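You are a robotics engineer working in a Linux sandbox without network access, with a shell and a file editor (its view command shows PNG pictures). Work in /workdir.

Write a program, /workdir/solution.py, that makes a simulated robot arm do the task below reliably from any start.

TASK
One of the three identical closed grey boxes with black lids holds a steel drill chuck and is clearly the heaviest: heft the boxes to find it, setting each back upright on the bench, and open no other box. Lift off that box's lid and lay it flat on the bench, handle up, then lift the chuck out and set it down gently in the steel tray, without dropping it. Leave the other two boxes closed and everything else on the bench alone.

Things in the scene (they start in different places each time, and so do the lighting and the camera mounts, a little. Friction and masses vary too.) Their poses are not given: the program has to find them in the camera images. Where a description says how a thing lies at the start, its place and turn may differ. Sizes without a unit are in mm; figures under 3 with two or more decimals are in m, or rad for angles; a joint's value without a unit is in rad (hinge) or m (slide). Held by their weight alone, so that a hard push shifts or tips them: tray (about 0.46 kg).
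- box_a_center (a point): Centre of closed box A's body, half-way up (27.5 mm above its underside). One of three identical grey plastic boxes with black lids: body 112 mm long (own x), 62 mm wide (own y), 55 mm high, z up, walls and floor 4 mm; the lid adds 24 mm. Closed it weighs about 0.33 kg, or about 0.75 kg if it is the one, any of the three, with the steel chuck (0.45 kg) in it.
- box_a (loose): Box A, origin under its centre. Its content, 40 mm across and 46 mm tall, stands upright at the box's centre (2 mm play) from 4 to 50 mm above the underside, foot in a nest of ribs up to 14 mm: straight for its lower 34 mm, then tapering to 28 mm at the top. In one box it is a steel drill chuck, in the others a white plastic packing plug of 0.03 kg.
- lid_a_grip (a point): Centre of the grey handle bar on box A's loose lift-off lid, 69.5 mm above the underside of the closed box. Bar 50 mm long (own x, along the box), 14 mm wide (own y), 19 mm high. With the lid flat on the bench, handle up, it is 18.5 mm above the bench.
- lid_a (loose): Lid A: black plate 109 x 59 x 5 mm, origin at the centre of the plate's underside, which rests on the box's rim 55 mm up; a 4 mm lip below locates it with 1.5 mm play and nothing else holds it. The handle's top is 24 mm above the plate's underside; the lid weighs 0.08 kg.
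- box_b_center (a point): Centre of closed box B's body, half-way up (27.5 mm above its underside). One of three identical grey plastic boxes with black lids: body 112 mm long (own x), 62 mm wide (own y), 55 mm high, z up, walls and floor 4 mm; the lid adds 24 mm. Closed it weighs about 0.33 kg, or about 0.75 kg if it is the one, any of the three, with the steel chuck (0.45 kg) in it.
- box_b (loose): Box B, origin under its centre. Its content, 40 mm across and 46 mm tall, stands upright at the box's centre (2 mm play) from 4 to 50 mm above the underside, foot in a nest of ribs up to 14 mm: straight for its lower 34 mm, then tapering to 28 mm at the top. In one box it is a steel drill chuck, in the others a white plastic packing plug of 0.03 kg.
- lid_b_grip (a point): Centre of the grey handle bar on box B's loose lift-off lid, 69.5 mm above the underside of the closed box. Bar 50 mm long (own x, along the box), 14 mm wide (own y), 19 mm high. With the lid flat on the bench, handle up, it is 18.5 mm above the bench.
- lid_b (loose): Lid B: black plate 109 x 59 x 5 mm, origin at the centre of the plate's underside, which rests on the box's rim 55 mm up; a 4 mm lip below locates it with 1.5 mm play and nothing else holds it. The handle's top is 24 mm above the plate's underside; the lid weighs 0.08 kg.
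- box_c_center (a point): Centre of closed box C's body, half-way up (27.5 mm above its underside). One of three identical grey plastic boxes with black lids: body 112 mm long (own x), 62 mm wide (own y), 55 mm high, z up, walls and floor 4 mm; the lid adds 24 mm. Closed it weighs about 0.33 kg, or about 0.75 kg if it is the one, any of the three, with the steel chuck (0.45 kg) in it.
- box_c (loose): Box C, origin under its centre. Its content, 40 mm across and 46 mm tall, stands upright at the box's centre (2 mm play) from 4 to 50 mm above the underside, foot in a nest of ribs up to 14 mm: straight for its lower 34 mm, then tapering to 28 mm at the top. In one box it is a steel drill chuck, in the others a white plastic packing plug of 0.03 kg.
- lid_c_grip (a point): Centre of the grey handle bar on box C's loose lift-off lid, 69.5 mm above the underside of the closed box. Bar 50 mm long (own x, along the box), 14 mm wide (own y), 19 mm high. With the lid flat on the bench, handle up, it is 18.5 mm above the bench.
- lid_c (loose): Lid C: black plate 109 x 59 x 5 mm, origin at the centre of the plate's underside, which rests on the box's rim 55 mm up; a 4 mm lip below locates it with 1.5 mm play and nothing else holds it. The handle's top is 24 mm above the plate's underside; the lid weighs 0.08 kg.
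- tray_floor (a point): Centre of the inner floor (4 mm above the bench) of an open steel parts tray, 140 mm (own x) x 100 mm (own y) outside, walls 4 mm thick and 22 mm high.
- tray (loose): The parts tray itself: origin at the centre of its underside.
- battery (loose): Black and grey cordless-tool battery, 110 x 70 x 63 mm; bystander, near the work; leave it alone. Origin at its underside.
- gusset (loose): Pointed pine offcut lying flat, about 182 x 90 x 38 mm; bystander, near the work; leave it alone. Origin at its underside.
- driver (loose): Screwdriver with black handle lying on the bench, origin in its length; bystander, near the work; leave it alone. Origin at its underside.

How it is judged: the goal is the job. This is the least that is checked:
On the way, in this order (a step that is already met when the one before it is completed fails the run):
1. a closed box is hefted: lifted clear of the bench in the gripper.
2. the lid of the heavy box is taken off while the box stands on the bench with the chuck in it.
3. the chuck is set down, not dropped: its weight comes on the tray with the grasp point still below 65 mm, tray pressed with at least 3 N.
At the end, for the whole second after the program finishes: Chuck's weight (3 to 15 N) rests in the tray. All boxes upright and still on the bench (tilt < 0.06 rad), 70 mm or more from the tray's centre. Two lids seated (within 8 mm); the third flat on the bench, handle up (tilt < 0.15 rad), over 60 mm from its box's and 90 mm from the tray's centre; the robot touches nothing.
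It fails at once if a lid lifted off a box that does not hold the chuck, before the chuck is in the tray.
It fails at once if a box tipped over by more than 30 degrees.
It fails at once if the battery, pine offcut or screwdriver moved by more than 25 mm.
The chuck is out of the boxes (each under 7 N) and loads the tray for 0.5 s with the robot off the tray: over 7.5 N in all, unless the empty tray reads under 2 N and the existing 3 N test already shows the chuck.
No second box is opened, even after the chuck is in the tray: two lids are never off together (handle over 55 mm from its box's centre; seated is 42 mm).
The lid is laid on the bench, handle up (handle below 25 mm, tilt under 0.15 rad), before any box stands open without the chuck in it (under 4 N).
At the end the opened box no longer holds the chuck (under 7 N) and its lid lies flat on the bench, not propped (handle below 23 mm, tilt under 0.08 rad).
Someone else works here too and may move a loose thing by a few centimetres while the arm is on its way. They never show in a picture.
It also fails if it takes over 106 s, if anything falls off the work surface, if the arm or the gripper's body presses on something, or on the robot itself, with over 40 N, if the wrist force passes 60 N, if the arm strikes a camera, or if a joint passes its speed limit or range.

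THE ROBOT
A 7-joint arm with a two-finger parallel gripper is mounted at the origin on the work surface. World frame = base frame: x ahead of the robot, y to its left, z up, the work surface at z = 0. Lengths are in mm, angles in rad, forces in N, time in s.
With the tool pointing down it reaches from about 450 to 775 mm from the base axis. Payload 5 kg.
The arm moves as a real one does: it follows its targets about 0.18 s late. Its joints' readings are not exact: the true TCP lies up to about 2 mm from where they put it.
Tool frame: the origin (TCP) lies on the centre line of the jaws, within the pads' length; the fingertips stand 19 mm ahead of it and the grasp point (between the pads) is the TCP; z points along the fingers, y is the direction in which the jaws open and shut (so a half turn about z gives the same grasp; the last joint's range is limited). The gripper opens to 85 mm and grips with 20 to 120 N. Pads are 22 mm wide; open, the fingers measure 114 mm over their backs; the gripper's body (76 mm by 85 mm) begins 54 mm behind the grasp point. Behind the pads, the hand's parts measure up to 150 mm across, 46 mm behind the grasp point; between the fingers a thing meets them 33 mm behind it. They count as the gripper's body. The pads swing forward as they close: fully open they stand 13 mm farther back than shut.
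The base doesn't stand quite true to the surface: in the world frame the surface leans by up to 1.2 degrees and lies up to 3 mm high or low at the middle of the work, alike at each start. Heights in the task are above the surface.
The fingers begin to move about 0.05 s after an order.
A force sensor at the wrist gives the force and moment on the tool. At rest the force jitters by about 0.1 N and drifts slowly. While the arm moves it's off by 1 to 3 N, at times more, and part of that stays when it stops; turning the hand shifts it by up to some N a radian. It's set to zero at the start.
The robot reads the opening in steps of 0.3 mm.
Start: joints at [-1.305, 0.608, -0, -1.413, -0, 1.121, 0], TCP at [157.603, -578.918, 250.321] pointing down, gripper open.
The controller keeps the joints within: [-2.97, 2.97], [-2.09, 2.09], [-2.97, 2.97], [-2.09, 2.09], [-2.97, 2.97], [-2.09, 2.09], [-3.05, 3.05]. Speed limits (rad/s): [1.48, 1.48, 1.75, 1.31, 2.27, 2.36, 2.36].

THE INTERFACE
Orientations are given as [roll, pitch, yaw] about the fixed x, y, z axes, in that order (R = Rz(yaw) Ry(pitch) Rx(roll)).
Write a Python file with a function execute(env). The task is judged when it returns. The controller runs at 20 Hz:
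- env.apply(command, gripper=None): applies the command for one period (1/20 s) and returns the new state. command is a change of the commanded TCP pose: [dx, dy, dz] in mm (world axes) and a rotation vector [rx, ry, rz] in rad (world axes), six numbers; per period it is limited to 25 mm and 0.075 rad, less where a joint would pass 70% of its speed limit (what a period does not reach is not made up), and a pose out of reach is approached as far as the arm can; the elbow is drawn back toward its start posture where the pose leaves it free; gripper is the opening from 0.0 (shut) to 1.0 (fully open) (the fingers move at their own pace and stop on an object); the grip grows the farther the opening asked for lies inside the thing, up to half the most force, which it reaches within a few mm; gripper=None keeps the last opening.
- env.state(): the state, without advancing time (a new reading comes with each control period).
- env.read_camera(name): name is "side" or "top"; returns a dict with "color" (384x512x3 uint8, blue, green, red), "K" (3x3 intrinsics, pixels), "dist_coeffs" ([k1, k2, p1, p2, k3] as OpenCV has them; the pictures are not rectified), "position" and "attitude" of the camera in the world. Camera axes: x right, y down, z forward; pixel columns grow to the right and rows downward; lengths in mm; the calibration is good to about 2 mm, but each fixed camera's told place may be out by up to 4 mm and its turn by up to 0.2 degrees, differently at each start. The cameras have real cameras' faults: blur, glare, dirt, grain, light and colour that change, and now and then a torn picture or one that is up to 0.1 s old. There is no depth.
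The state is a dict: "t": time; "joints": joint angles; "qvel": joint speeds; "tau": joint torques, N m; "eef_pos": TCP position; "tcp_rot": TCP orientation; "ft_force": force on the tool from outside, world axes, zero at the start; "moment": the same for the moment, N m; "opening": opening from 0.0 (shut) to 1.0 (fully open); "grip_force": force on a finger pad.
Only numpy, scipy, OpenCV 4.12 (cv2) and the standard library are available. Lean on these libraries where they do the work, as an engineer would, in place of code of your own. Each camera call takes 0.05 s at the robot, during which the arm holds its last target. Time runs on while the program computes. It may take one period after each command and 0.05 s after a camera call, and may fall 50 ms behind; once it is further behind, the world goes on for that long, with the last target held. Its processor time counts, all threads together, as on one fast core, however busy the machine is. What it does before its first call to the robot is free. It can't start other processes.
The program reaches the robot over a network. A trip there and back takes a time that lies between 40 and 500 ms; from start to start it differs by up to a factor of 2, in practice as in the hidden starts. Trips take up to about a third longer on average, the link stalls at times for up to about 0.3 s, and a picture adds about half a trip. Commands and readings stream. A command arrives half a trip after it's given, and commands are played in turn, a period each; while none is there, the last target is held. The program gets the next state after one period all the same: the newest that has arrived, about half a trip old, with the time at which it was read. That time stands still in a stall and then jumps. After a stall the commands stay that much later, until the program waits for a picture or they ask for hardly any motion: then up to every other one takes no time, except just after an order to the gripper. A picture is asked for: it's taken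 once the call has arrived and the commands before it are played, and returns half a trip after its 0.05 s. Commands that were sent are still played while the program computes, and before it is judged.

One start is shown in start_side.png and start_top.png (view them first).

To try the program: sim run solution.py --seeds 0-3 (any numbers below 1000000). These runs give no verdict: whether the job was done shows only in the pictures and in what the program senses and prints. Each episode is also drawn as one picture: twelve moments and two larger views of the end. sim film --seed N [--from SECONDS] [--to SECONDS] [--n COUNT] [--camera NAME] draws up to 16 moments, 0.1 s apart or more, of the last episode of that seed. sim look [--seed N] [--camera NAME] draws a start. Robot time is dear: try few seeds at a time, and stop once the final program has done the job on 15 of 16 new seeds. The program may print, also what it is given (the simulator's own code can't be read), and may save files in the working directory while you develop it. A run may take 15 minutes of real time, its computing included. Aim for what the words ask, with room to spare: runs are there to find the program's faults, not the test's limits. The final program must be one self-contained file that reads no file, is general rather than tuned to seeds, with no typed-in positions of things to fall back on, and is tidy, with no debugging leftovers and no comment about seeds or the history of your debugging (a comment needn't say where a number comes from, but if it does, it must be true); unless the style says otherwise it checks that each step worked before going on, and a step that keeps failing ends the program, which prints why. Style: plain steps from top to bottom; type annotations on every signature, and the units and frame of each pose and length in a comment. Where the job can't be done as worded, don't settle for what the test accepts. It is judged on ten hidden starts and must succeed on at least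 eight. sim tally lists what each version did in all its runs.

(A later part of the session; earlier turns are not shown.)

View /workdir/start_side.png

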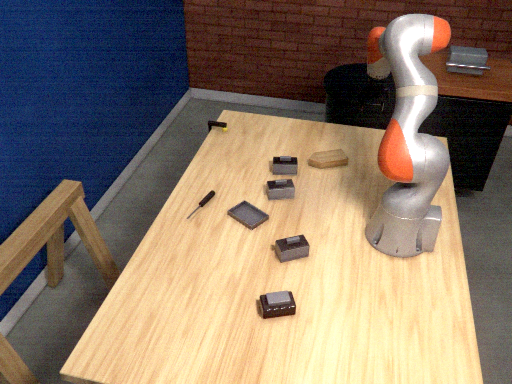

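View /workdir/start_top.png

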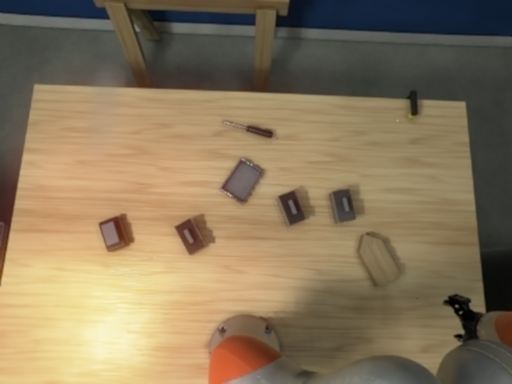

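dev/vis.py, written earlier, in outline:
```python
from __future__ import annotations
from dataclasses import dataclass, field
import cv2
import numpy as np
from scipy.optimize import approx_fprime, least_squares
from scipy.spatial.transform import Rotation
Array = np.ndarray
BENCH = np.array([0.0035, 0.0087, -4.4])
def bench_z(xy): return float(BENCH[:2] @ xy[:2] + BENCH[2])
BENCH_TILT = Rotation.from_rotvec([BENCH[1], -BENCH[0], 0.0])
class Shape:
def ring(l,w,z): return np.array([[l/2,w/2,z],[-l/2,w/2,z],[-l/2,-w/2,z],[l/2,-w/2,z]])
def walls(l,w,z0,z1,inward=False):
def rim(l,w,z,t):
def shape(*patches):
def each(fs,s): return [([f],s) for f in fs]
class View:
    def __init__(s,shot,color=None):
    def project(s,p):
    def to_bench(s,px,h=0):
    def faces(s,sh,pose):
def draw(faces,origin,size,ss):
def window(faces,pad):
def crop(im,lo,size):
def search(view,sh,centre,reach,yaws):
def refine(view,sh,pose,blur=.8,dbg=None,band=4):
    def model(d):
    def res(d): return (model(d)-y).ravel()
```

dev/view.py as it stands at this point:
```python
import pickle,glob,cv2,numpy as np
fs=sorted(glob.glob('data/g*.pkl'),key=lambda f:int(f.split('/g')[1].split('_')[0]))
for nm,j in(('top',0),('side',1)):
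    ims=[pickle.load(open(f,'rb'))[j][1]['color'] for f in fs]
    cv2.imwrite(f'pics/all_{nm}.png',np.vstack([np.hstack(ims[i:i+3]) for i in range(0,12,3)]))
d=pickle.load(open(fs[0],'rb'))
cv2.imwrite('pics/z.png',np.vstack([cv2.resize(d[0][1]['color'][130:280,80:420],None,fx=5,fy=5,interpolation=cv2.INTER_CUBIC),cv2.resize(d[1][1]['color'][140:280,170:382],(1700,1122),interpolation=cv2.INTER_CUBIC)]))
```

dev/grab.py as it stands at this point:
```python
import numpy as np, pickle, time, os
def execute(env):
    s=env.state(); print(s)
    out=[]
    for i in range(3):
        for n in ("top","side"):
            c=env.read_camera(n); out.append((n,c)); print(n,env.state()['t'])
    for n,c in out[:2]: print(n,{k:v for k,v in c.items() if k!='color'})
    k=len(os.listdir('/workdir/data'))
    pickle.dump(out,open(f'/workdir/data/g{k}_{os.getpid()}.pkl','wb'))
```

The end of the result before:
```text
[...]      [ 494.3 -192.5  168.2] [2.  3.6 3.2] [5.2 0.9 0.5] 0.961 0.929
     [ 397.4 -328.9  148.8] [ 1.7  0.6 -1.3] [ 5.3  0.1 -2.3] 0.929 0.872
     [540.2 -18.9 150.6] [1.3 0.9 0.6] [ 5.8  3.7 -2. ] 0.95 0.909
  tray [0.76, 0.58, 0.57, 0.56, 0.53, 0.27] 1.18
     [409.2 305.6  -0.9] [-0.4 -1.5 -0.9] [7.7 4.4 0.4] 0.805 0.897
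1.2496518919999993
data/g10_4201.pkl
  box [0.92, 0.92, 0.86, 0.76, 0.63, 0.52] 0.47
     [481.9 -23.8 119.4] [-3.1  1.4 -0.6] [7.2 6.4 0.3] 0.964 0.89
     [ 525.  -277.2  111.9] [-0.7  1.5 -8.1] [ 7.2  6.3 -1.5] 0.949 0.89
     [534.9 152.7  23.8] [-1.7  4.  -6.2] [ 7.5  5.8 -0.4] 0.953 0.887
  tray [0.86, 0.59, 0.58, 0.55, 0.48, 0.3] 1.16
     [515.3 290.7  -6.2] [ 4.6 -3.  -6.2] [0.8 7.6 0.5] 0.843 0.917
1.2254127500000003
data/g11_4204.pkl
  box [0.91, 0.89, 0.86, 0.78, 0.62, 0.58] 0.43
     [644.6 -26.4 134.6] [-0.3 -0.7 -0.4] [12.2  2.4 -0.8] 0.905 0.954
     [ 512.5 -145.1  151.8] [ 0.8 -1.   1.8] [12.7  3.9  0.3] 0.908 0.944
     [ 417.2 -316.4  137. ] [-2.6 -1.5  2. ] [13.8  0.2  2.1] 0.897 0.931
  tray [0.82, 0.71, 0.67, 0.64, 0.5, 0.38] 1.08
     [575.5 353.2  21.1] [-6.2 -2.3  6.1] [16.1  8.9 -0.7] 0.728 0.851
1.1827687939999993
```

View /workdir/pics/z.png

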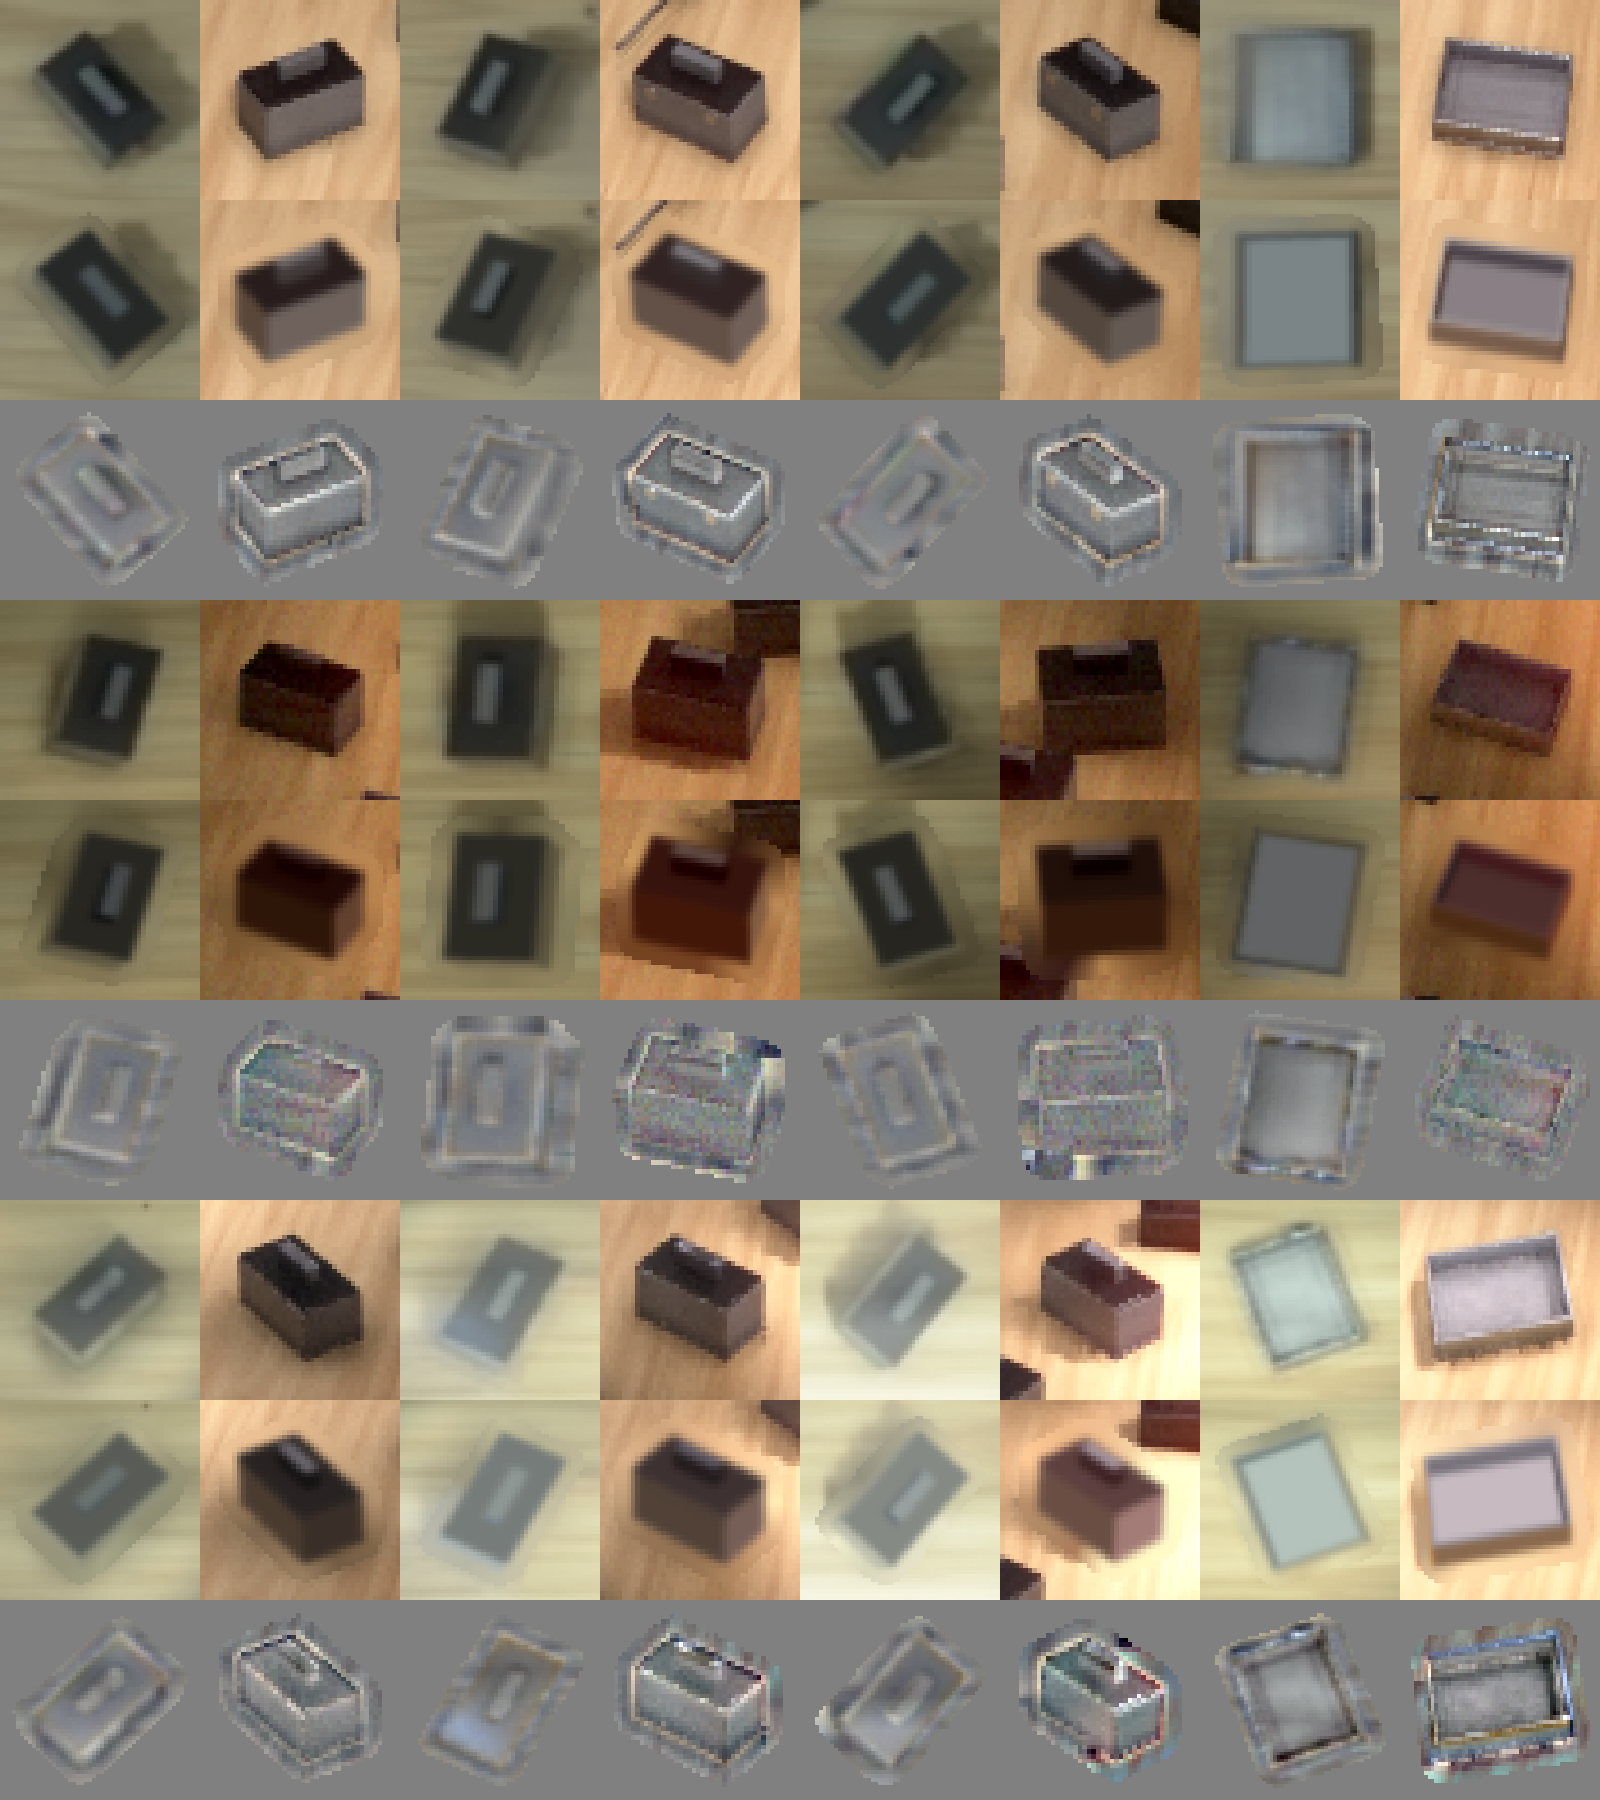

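```bash
cd /workdir; sed -i "s/k=len(os.listdir('\/workdir\/data'))/k=len(os.listdir('\/workdir\/data'))+20/" dev/grab.py; sim run dev/grab.py --seeds 12-35 | grep -c "^seed.*ran"
cat > dev/t2.py <<'E'
import sys; sys.path.insert(0,'dev')
import vis
from vis import *
import pickle,glob,time
np.set_printoptions(precision=2,suppress=True,linewidth=200)
fs=sorted(glob.glob('data/g*.pkl'),key=lambda f:(int(f.split('/g')[1].split('_')[0]),f))
ims=[];res=[]
tiles=[(x,y) for x in range(350,800,140) for y in range(-560,561,140) if 380<np.hypot(x,y)<850]
def cands(top,sh,n,avoid=()):
    c=sorted([search(top,sh,np.array(c),22,np.arange(12)*np.pi/12) for c in tiles],key=lambda k:-k[0])
    keep=[]
    for s,p in c:
        if all(np.linalg.norm(p[:2]-q[:2])>70 for q in [k[1] for k in keep]+list(avoid)): keep.append((s,p))
    return keep[:n]
for k,f in enumerate(fs):
    d=pickle.load(open(f,'rb'))
    top=View(d[0][1],np.median([d[i][1]['color'] for i in (0,2,4)],0)); side=View(d[1][1],np.median([d[i][1]['color'] for i in (1,3,5)],0))
    rows=[]
    for s,p in cands(top,BOX,5):
        a,qa=refine(top,BOX,p,.7); a,qa=refine(top,BOX,a,.7); s2,b=search(side,BOX,a[:2],4,[a[2]]); b,qb=refine(side,BOX,b,.5)
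        rows.append((s,qa,s2,qb,*a,*b))
    rows=np.array(sorted(rows,key=lambda r:-(r[0]+2*r[1]+r[3])))
    print(k,'box',rows[2,:4],rows[3,:4],rows[4,:4])
    boxes=rows[:3,4:7]
    for v in(top,side): v.feat[...,0]*=.3
    T=Shape(TRAY.corners,TRAY.normals,TRAY.labels,TRAY.shades*np.float32([.3,1]))
    r2=[]
    for s,p in cands(top,T,3,boxes):
        a,qa=refine(top,T,p,.7); a,qa=refine(top,T,a,.7); s2,b=search(side,T,a[:2],4,[a[2]]); b,qb=refine(side,T,b,.5); b,qb=refine(side,T,b,.5)
        r2.append((s,qa,s2,qb,*a,*b))
    r2=np.array(sorted(r2,key=lambda r:-(r[0]+r[2])))
    print('     tray',r2[0,:4],r2[1,:4],(r2[0,7:]-r2[0,4:7]-np.mean(rows[:3,7:]-boxes,0))*[1,1,57])
    res.append((f,rows[:3],r2[0]))
    im=top.img.astype(np.uint8)
    for sh,p,c in [(BOX,b,(0,0,255)) for b in boxes]+[(TRAY,r2[0,4:7],(0,255,0))]:
        cv2.polylines(im,[cv2.convexHull(top.faces(sh,p)[0].reshape(-1,2).round().astype(np.int32))],True,c)
    cv2.putText(im,str(k),(80,130),0,.6,(255,0,0),2)
    ims.append(im[110:310,70:450])
pickle.dump(res,open('data/res.pkl','wb'))
cv2.imwrite('pics/z.png',np.vstack([np.hstack(ims[i:i+4]) for i in range(0,36,4)]))
E
OMP_NUM_THREADS=1 OPENBLAS_NUM_THREADS=1 python3 dev/t2.py
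```

View /workdir/pics/z.png

```text
24
0 box [0.9  0.94 0.86 0.94] [0.71 0.71 0.72 0.8 ] [0.66 0.63 0.49 0.36]
     tray [0.88 0.72 0.92 0.89] [0.67 0.64 0.49 0.82] [-0.03  1.47  1.17]
1 box [0.92 0.94 0.72 0.93] [0.82 0.83 0.78 0.85] [0.62 0.79 0.47 0.54]
     tray [0.92 0.86 0.91 0.93] [0.58 0.77 0.37 0.79] [-6.25  2.15 -0.28]
2 box [0.79 0.93 0.89 0.94] [0.73 0.74 0.77 0.86] [0.6  0.53 0.56 0.51]
     tray [0.91 0.74 0.87 0.97] [0.59 0.72 0.53 0.78] [ 0.8   4.03 -3.62]
3 box [0.74 0.92 0.75 0.9 ] [0.76 0.78 0.74 0.79] [0.64 0.53 0.44 0.31]
     tray [0.94 0.75 0.69 0.79] [0.7  0.69 0.52 0.77] [ -6.5  -26.72  -0.59]
4 box [0.92 0.96 0.55 0.85] [0.78 0.82 0.48 0.83] [0.62 0.65 0.52 0.44]
     tray [0.89 0.72 0.75 0.95] [0.52 0.68 0.32 0.65] [-5.01  1.14  1.55]
5 box [0.7  0.9  0.78 0.91] [0.72 0.73 0.71 0.7 ] [0.61 0.7  0.5  0.28]
     tray [0.92 0.7  0.83 0.85] [0.63 0.51 0.42 0.84] [ 1.37 -2.42 -1.42]
6 box [0.84 0.91 0.78 0.91] [0.71 0.74 0.64 0.63] [0.48 0.69 0.13 0.83]
     tray [0.9  0.72 0.79 0.75] [0.62 0.46 0.38 0.77] [2.52 0.86 0.74]
7 box [0.89 0.94 0.79 0.93] [0.64 0.45 0.62 0.73] [0.61 0.5  0.59 0.44]
     tray [0.91 0.65 0.75 0.79] [0.59 0.54 0.51 0.7 ] [ 2.76  1.89 -1.79]
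8 box [0.8  0.92 0.93 0.94] [0.68 0.75 0.71 0.8 ] [0.62 0.57 0.44 0.25]
     tray [0.92 0.81 0.93 0.86] [0.65 0.64 0.5  0.69] [1.53 1.28 0.04]
9 box [0.88 0.93 0.73 0.86] [0.81 0.81 0.66 0.79] [0.62 0.72 0.31 0.72]
     tray [0.92 0.79 0.75 0.88] [0.44 0.71 0.25 0.74] [2.59 2.7  1.09]
10 box [0.86 0.95 0.83 0.9 ] [0.76 0.72 0.56 0.81] [0.63 0.63 0.52 0.51]
     tray [0.92 0.83 0.9  0.91] [0.53 0.75 0.3  0.75] [-6.55  0.78  0.84]
11 box [0.86 0.9  0.61 0.92] [0.78 0.79 0.5  0.83] [0.62 0.75 0.25 0.75]
     tray [0.94 0.72 0.86 0.82] [0.59 0.79 0.36 0.7 ] [ 2.44  5.41 -1.24]
12 box [0.78 0.68 0.76 0.96] [0.76 0.74 0.7  0.75] [0.62 0.51 0.51 0.23]
     tray [0.89 0.77 0.77 0.89] [0.56 0.61 0.22 0.79] [-1.45 -1.6   0.88]
13 box [0.85 0.92 0.61 0.67] [0.79 0.8  0.65 0.79] [0.58 0.57 0.61 0.42]
     tray [0.89 0.77 0.59 0.86] [0.63 0.78 0.28 0.75] [  7.34 -30.53   1.22]
14 box [0.72 0.93 0.84 0.94] [0.71 0.73 0.69 0.75] [0.66 0.69 0.01 0.65]
     tray [0.88 0.71 0.8  0.82] [0.65 0.74 0.44 0.73] [ 2.32 -5.44 -0.52]
15 box [0.86 0.93 0.81 0.84] [0.76 0.74 0.65 0.8 ] [0.61 0.55 0.48 0.45]
     tray [0.77 0.88 0.9  0.87] [0.75 0.66 0.45 0.76] [ 2.47  1.35 -1.75]
16 box [0.89 0.94 0.85 0.93] [0.64 0.8  0.43 0.87] [0.72 0.62 0.65 0.79]
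     tray [0.9  0.84 0.59 0.87] [0.58 0.5  0.25 0.78] [ 0.2  -1.2   0.31]
17 box [0.9  0.94 0.81 0.93] [0.79 0.74 0.71 0.76] [0.61 0.62 0.45 0.49]
     tray [0.9  0.73 0.69 0.82] [0.55 0.51 0.23 0.84] [ -7.24 -26.85   0.69]
18 box [0.9  0.93 0.51 0.67] [0.71 0.78 0.34 0.78] [0.59 0.55 0.51 0.49]
     tray [0.9  0.79 0.75 0.81] [0.54 0.64 0.47 0.68] [-1.   -8.56 -0.18]
19 box [0.92 0.96 0.56 0.66] [0.66 0.82 0.45 0.87] [0.58 0.57 0.55 0.46]
     tray [0.92 0.81 0.67 0.67] [0.48 0.75 0.12 0.88] [ 13.04 -42.49   0.4 ]
20 box [0.8  0.79 0.54 0.67] [0.66 0.74 0.49 0.72] [0.67 0.49 0.59 0.88]
     tray [0.9  0.78 0.88 0.83] [0.79 0.53 0.65 0.74] [ 4.38 -8.2  -0.16]
21 box [0.85 0.95 0.84 0.96] [0.81 0.84 0.7  0.83] [0.63 0.78 0.6  0.77]
     tray [0.92 0.87 0.86 0.94] [0.49 0.76 0.22 0.72] [-0.36  1.81 -0.23]
22 box [0.88 0.95 0.81 0.97] [0.84 0.87 0.67 0.86] [0.6  0.65 0.31 0.55]
     tray [0.88 0.8  0.87 0.88] [ 0.62  0.85 -0.03  0.81] [2.36 2.27 0.72]
23 box [0.83 0.94 0.68 0.84] [0.69 0.74 0.57 0.81] [0.53 0.53 0.35 0.7 ]
     tray [0.91 0.76 0.87 0.91] [0.61 0.62 0.01 0.69] [ 1.3  -3.3   0.09]
24 box [0.81 0.83 0.89 0.94] [0.75 0.63 0.62 0.78] [0.48 0.52 0.11 0.77]
     tray [0.92 0.81 0.92 0.79] [0.38 0.53 0.34 0.69] [-0.89  4.49 -0.96]
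25 box [0.84 0.96 0.72 0.91] [0.7  0.67 0.52 0.77] [0.58 0.71 0.45 0.39]
     tray [0.84 0.8  0.7  0.91] [0.6  0.65 0.33 0.69] [ 1.56 -0.42  0.28]
26 box [0.89 0.91 0.65 0.88] [0.79 0.77 0.48 0.75] [0.63 0.72 0.43 0.63]
     tray [0.96 0.84 0.48 0.59] [0.47 0.48 0.31 0.5 ] [-10.91 -14.92   0.53]
27 box [0.74 0.92 0.71 0.91] [0.75 0.74 0.64 0.79] [0.64 0.72 0.59 0.64]
     tray [0.78 0.87 0.63 0.88] [0.62 0.61 0.26 0.71] [-0.38 -5.9  -0.09]
28 box [0.86 0.97 0.71 0.81] [0.72 0.77 0.6  0.81] [0.48 0.5  0.41 0.52]
     tray [0.89 0.75 0.79 0.78] [0.61 0.73 0.28 0.67] [  6.49 -10.78   1.56]
29 box [0.77 0.94 0.69 0.83] [0.69 0.64 0.67 0.86] [0.62 0.68 0.58 0.57]
     tray [0.88 0.81 0.78 0.9 ] [0.52 0.5  0.38 0.81] [  5.32 -28.78  -1.99]
30 box [0.84 0.94 0.69 0.9 ] [0.74 0.78 0.69 0.8 ] [0.58 0.71 0.52 0.66]
     tray [0.87 0.78 0.91 0.87] [0.44 0.68 0.45 0.75] [4.1  3.02 1.46]
31 box [0.88 0.93 0.83 0.95] [0.81 0.79 0.64 0.74] [ 0.66  0.74 -0.03  0.67]
     tray [0.88 0.75 0.61 0.61] [0.51 0.57 0.3  0.91] [ -5.82 -15.93   1.36]
32 box [0.72 0.73 0.72 0.84] [0.58 0.75 0.22 0.6 ] [0.62 0.52 0.47 0.52]
     tray [0.92 0.66 0.76 0.9 ] [0.66 0.81 0.71 0.73] [-4.22  4.29 -3.49]
33 box [0.9  0.95 0.78 0.9 ] [0.77 0.82 0.79 0.86] [0.61 0.58 0.57 0.42]
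     tray [0.87 0.77 0.95 0.93] [0.54 0.57 0.61 0.76] [-2.06 -1.25 -0.44]
34 box [0.75 0.85 0.72 0.95] [0.83 0.84 0.64 0.81] [0.63 0.72 0.58 0.63]
     tray [0.9  0.74 0.82 0.88] [0.57 0.66 0.42 0.74] [ 0.97 -1.86 -1.38]
35 box [0.88 0.93 0.69 0.92] [0.7  0.76 0.57 0.76] [0.65 0.76 0.59 0.58]
     tray [0.9  0.84 0.83 0.84] [0.59 0.51 0.4  0.74] [-7.23  0.38 -1.34]
```

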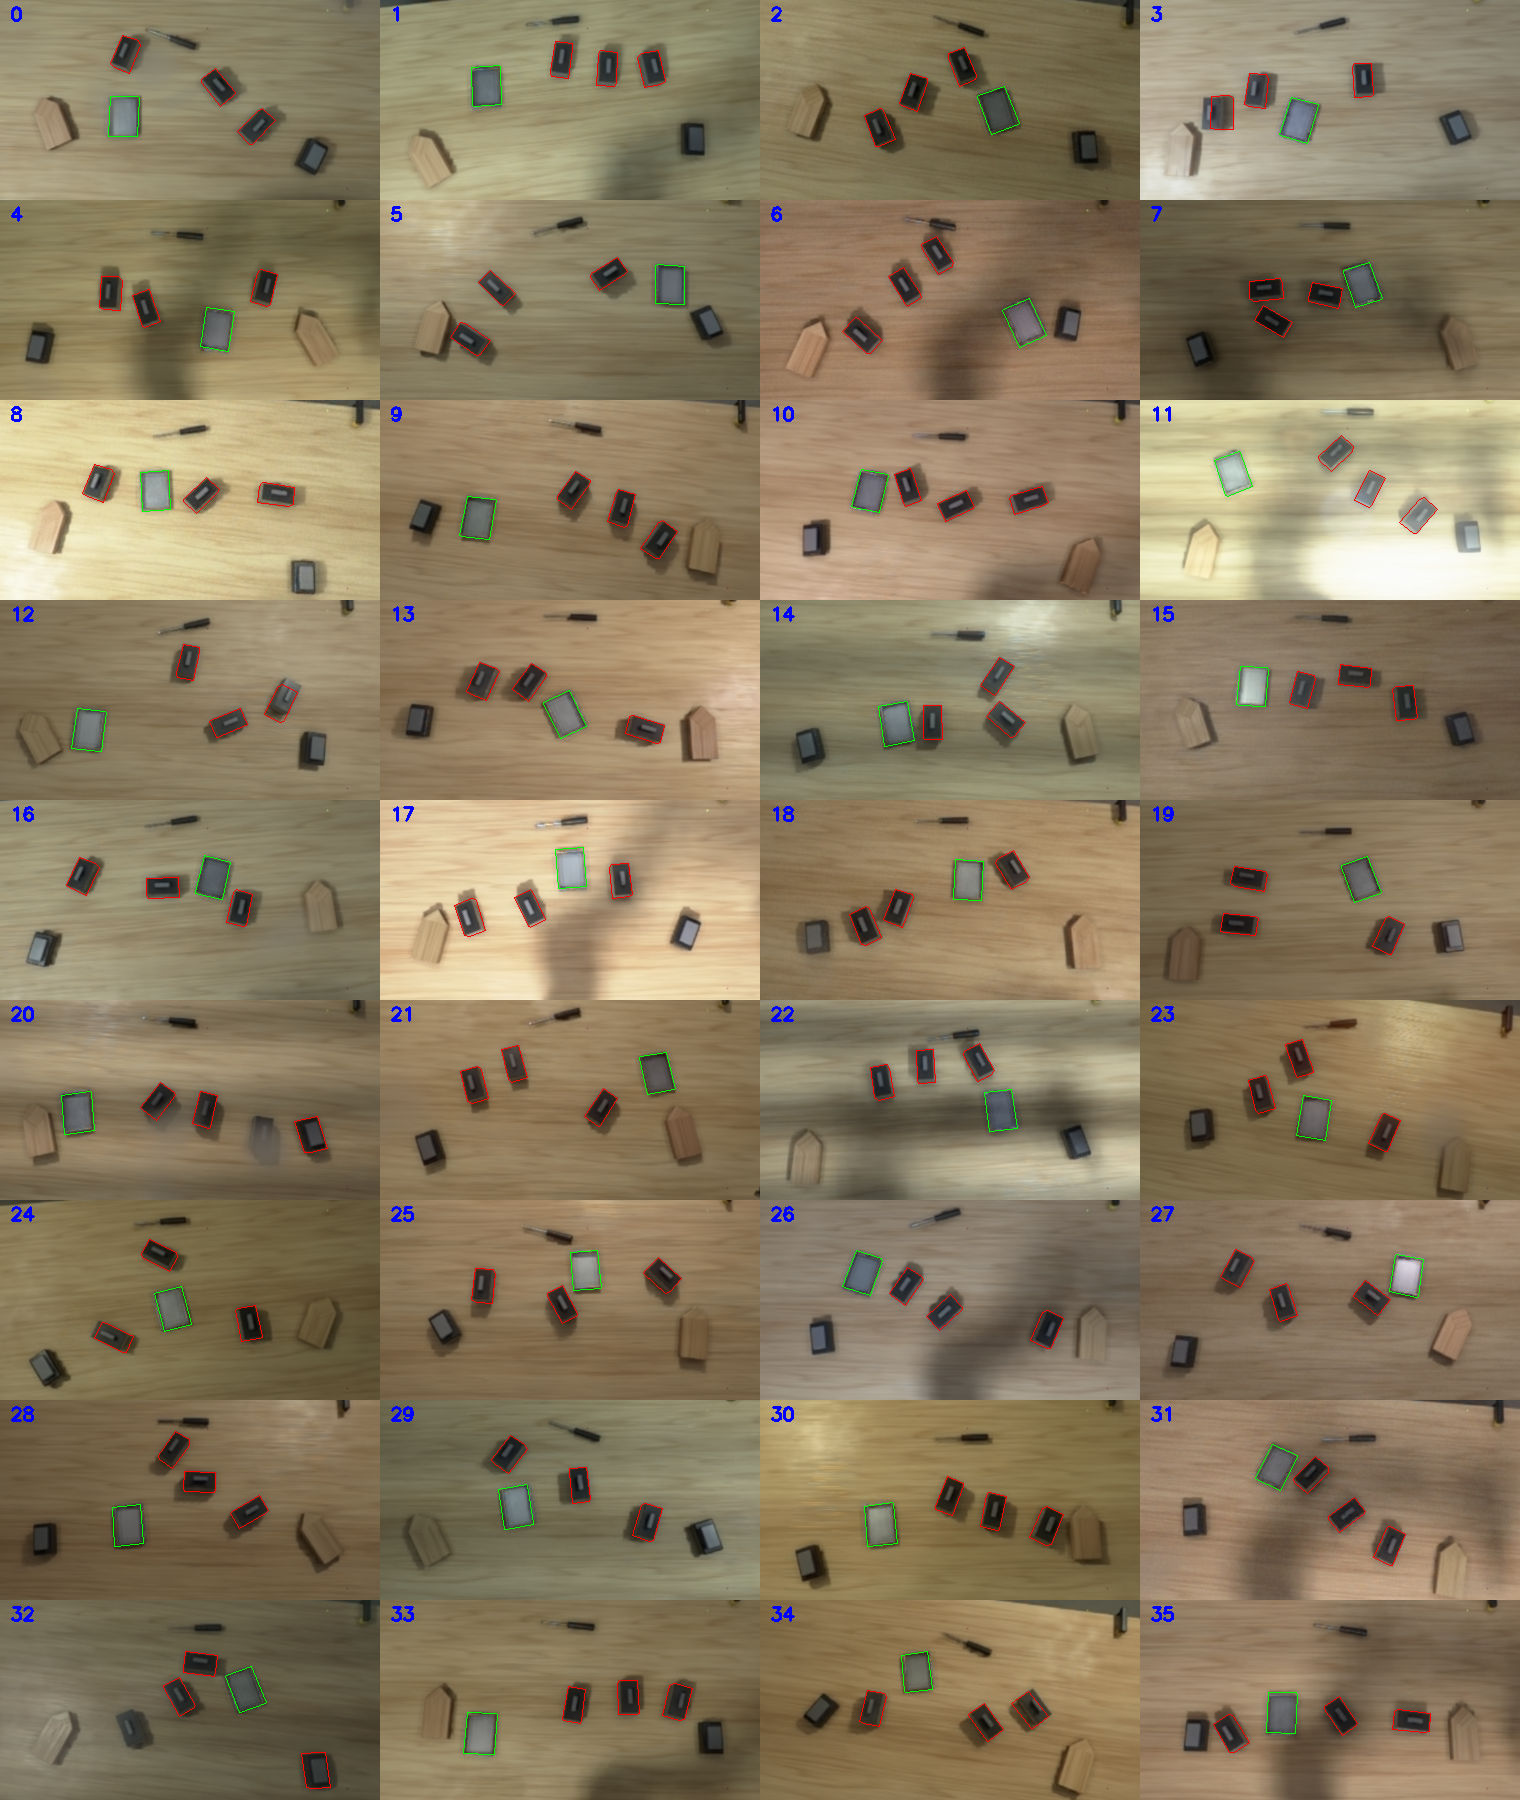

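```bash
cd /workdir; cat > dev/t3.py <<'E'
import sys; sys.path.insert(0,'dev')
from vis import *
import pickle
res=pickle.load(open('data/res.pkl','rb'))
rows=[]
for k,(u,v) in [(3,(75,112)),(12,(283,98)),(20,(262,135)),(32,(133,128)),(34,(268,108)),(13,(265,128)),(18,(250,70)),(19,(248,135))]:
    d=pickle.load(open(res[k][0],'rb'))
    top=View(d[0][1],np.median([d[i][1]['color'] for i in (0,2,4)],0)); side=View(d[1][1],np.median([d[i][1]['color'] for i in (1,3,5)],0))
    p=top.to_bench((u+70,v+110),40); r=[]
    for w in (top,side):
        lo=w.project(np.array([[*p,30.]]))[0].astype(int)-35
        f=crop(w.feat,lo,(70,70))
        for im in (crop(w.img,lo,(70,70)),np.dstack([128+f[...,0]*100]*3),np.dstack([80+f[...,1]*250]*3)):
            r.append(cv2.resize(np.clip(im,0,255).astype(np.uint8),(245,245),interpolation=cv2.INTER_CUBIC))
    rows.append(np.hstack(r))
cv2.imwrite('pics/z.png',np.vstack(rows))
E
python3 dev/t3.py
```

View /workdir/pics/z.png

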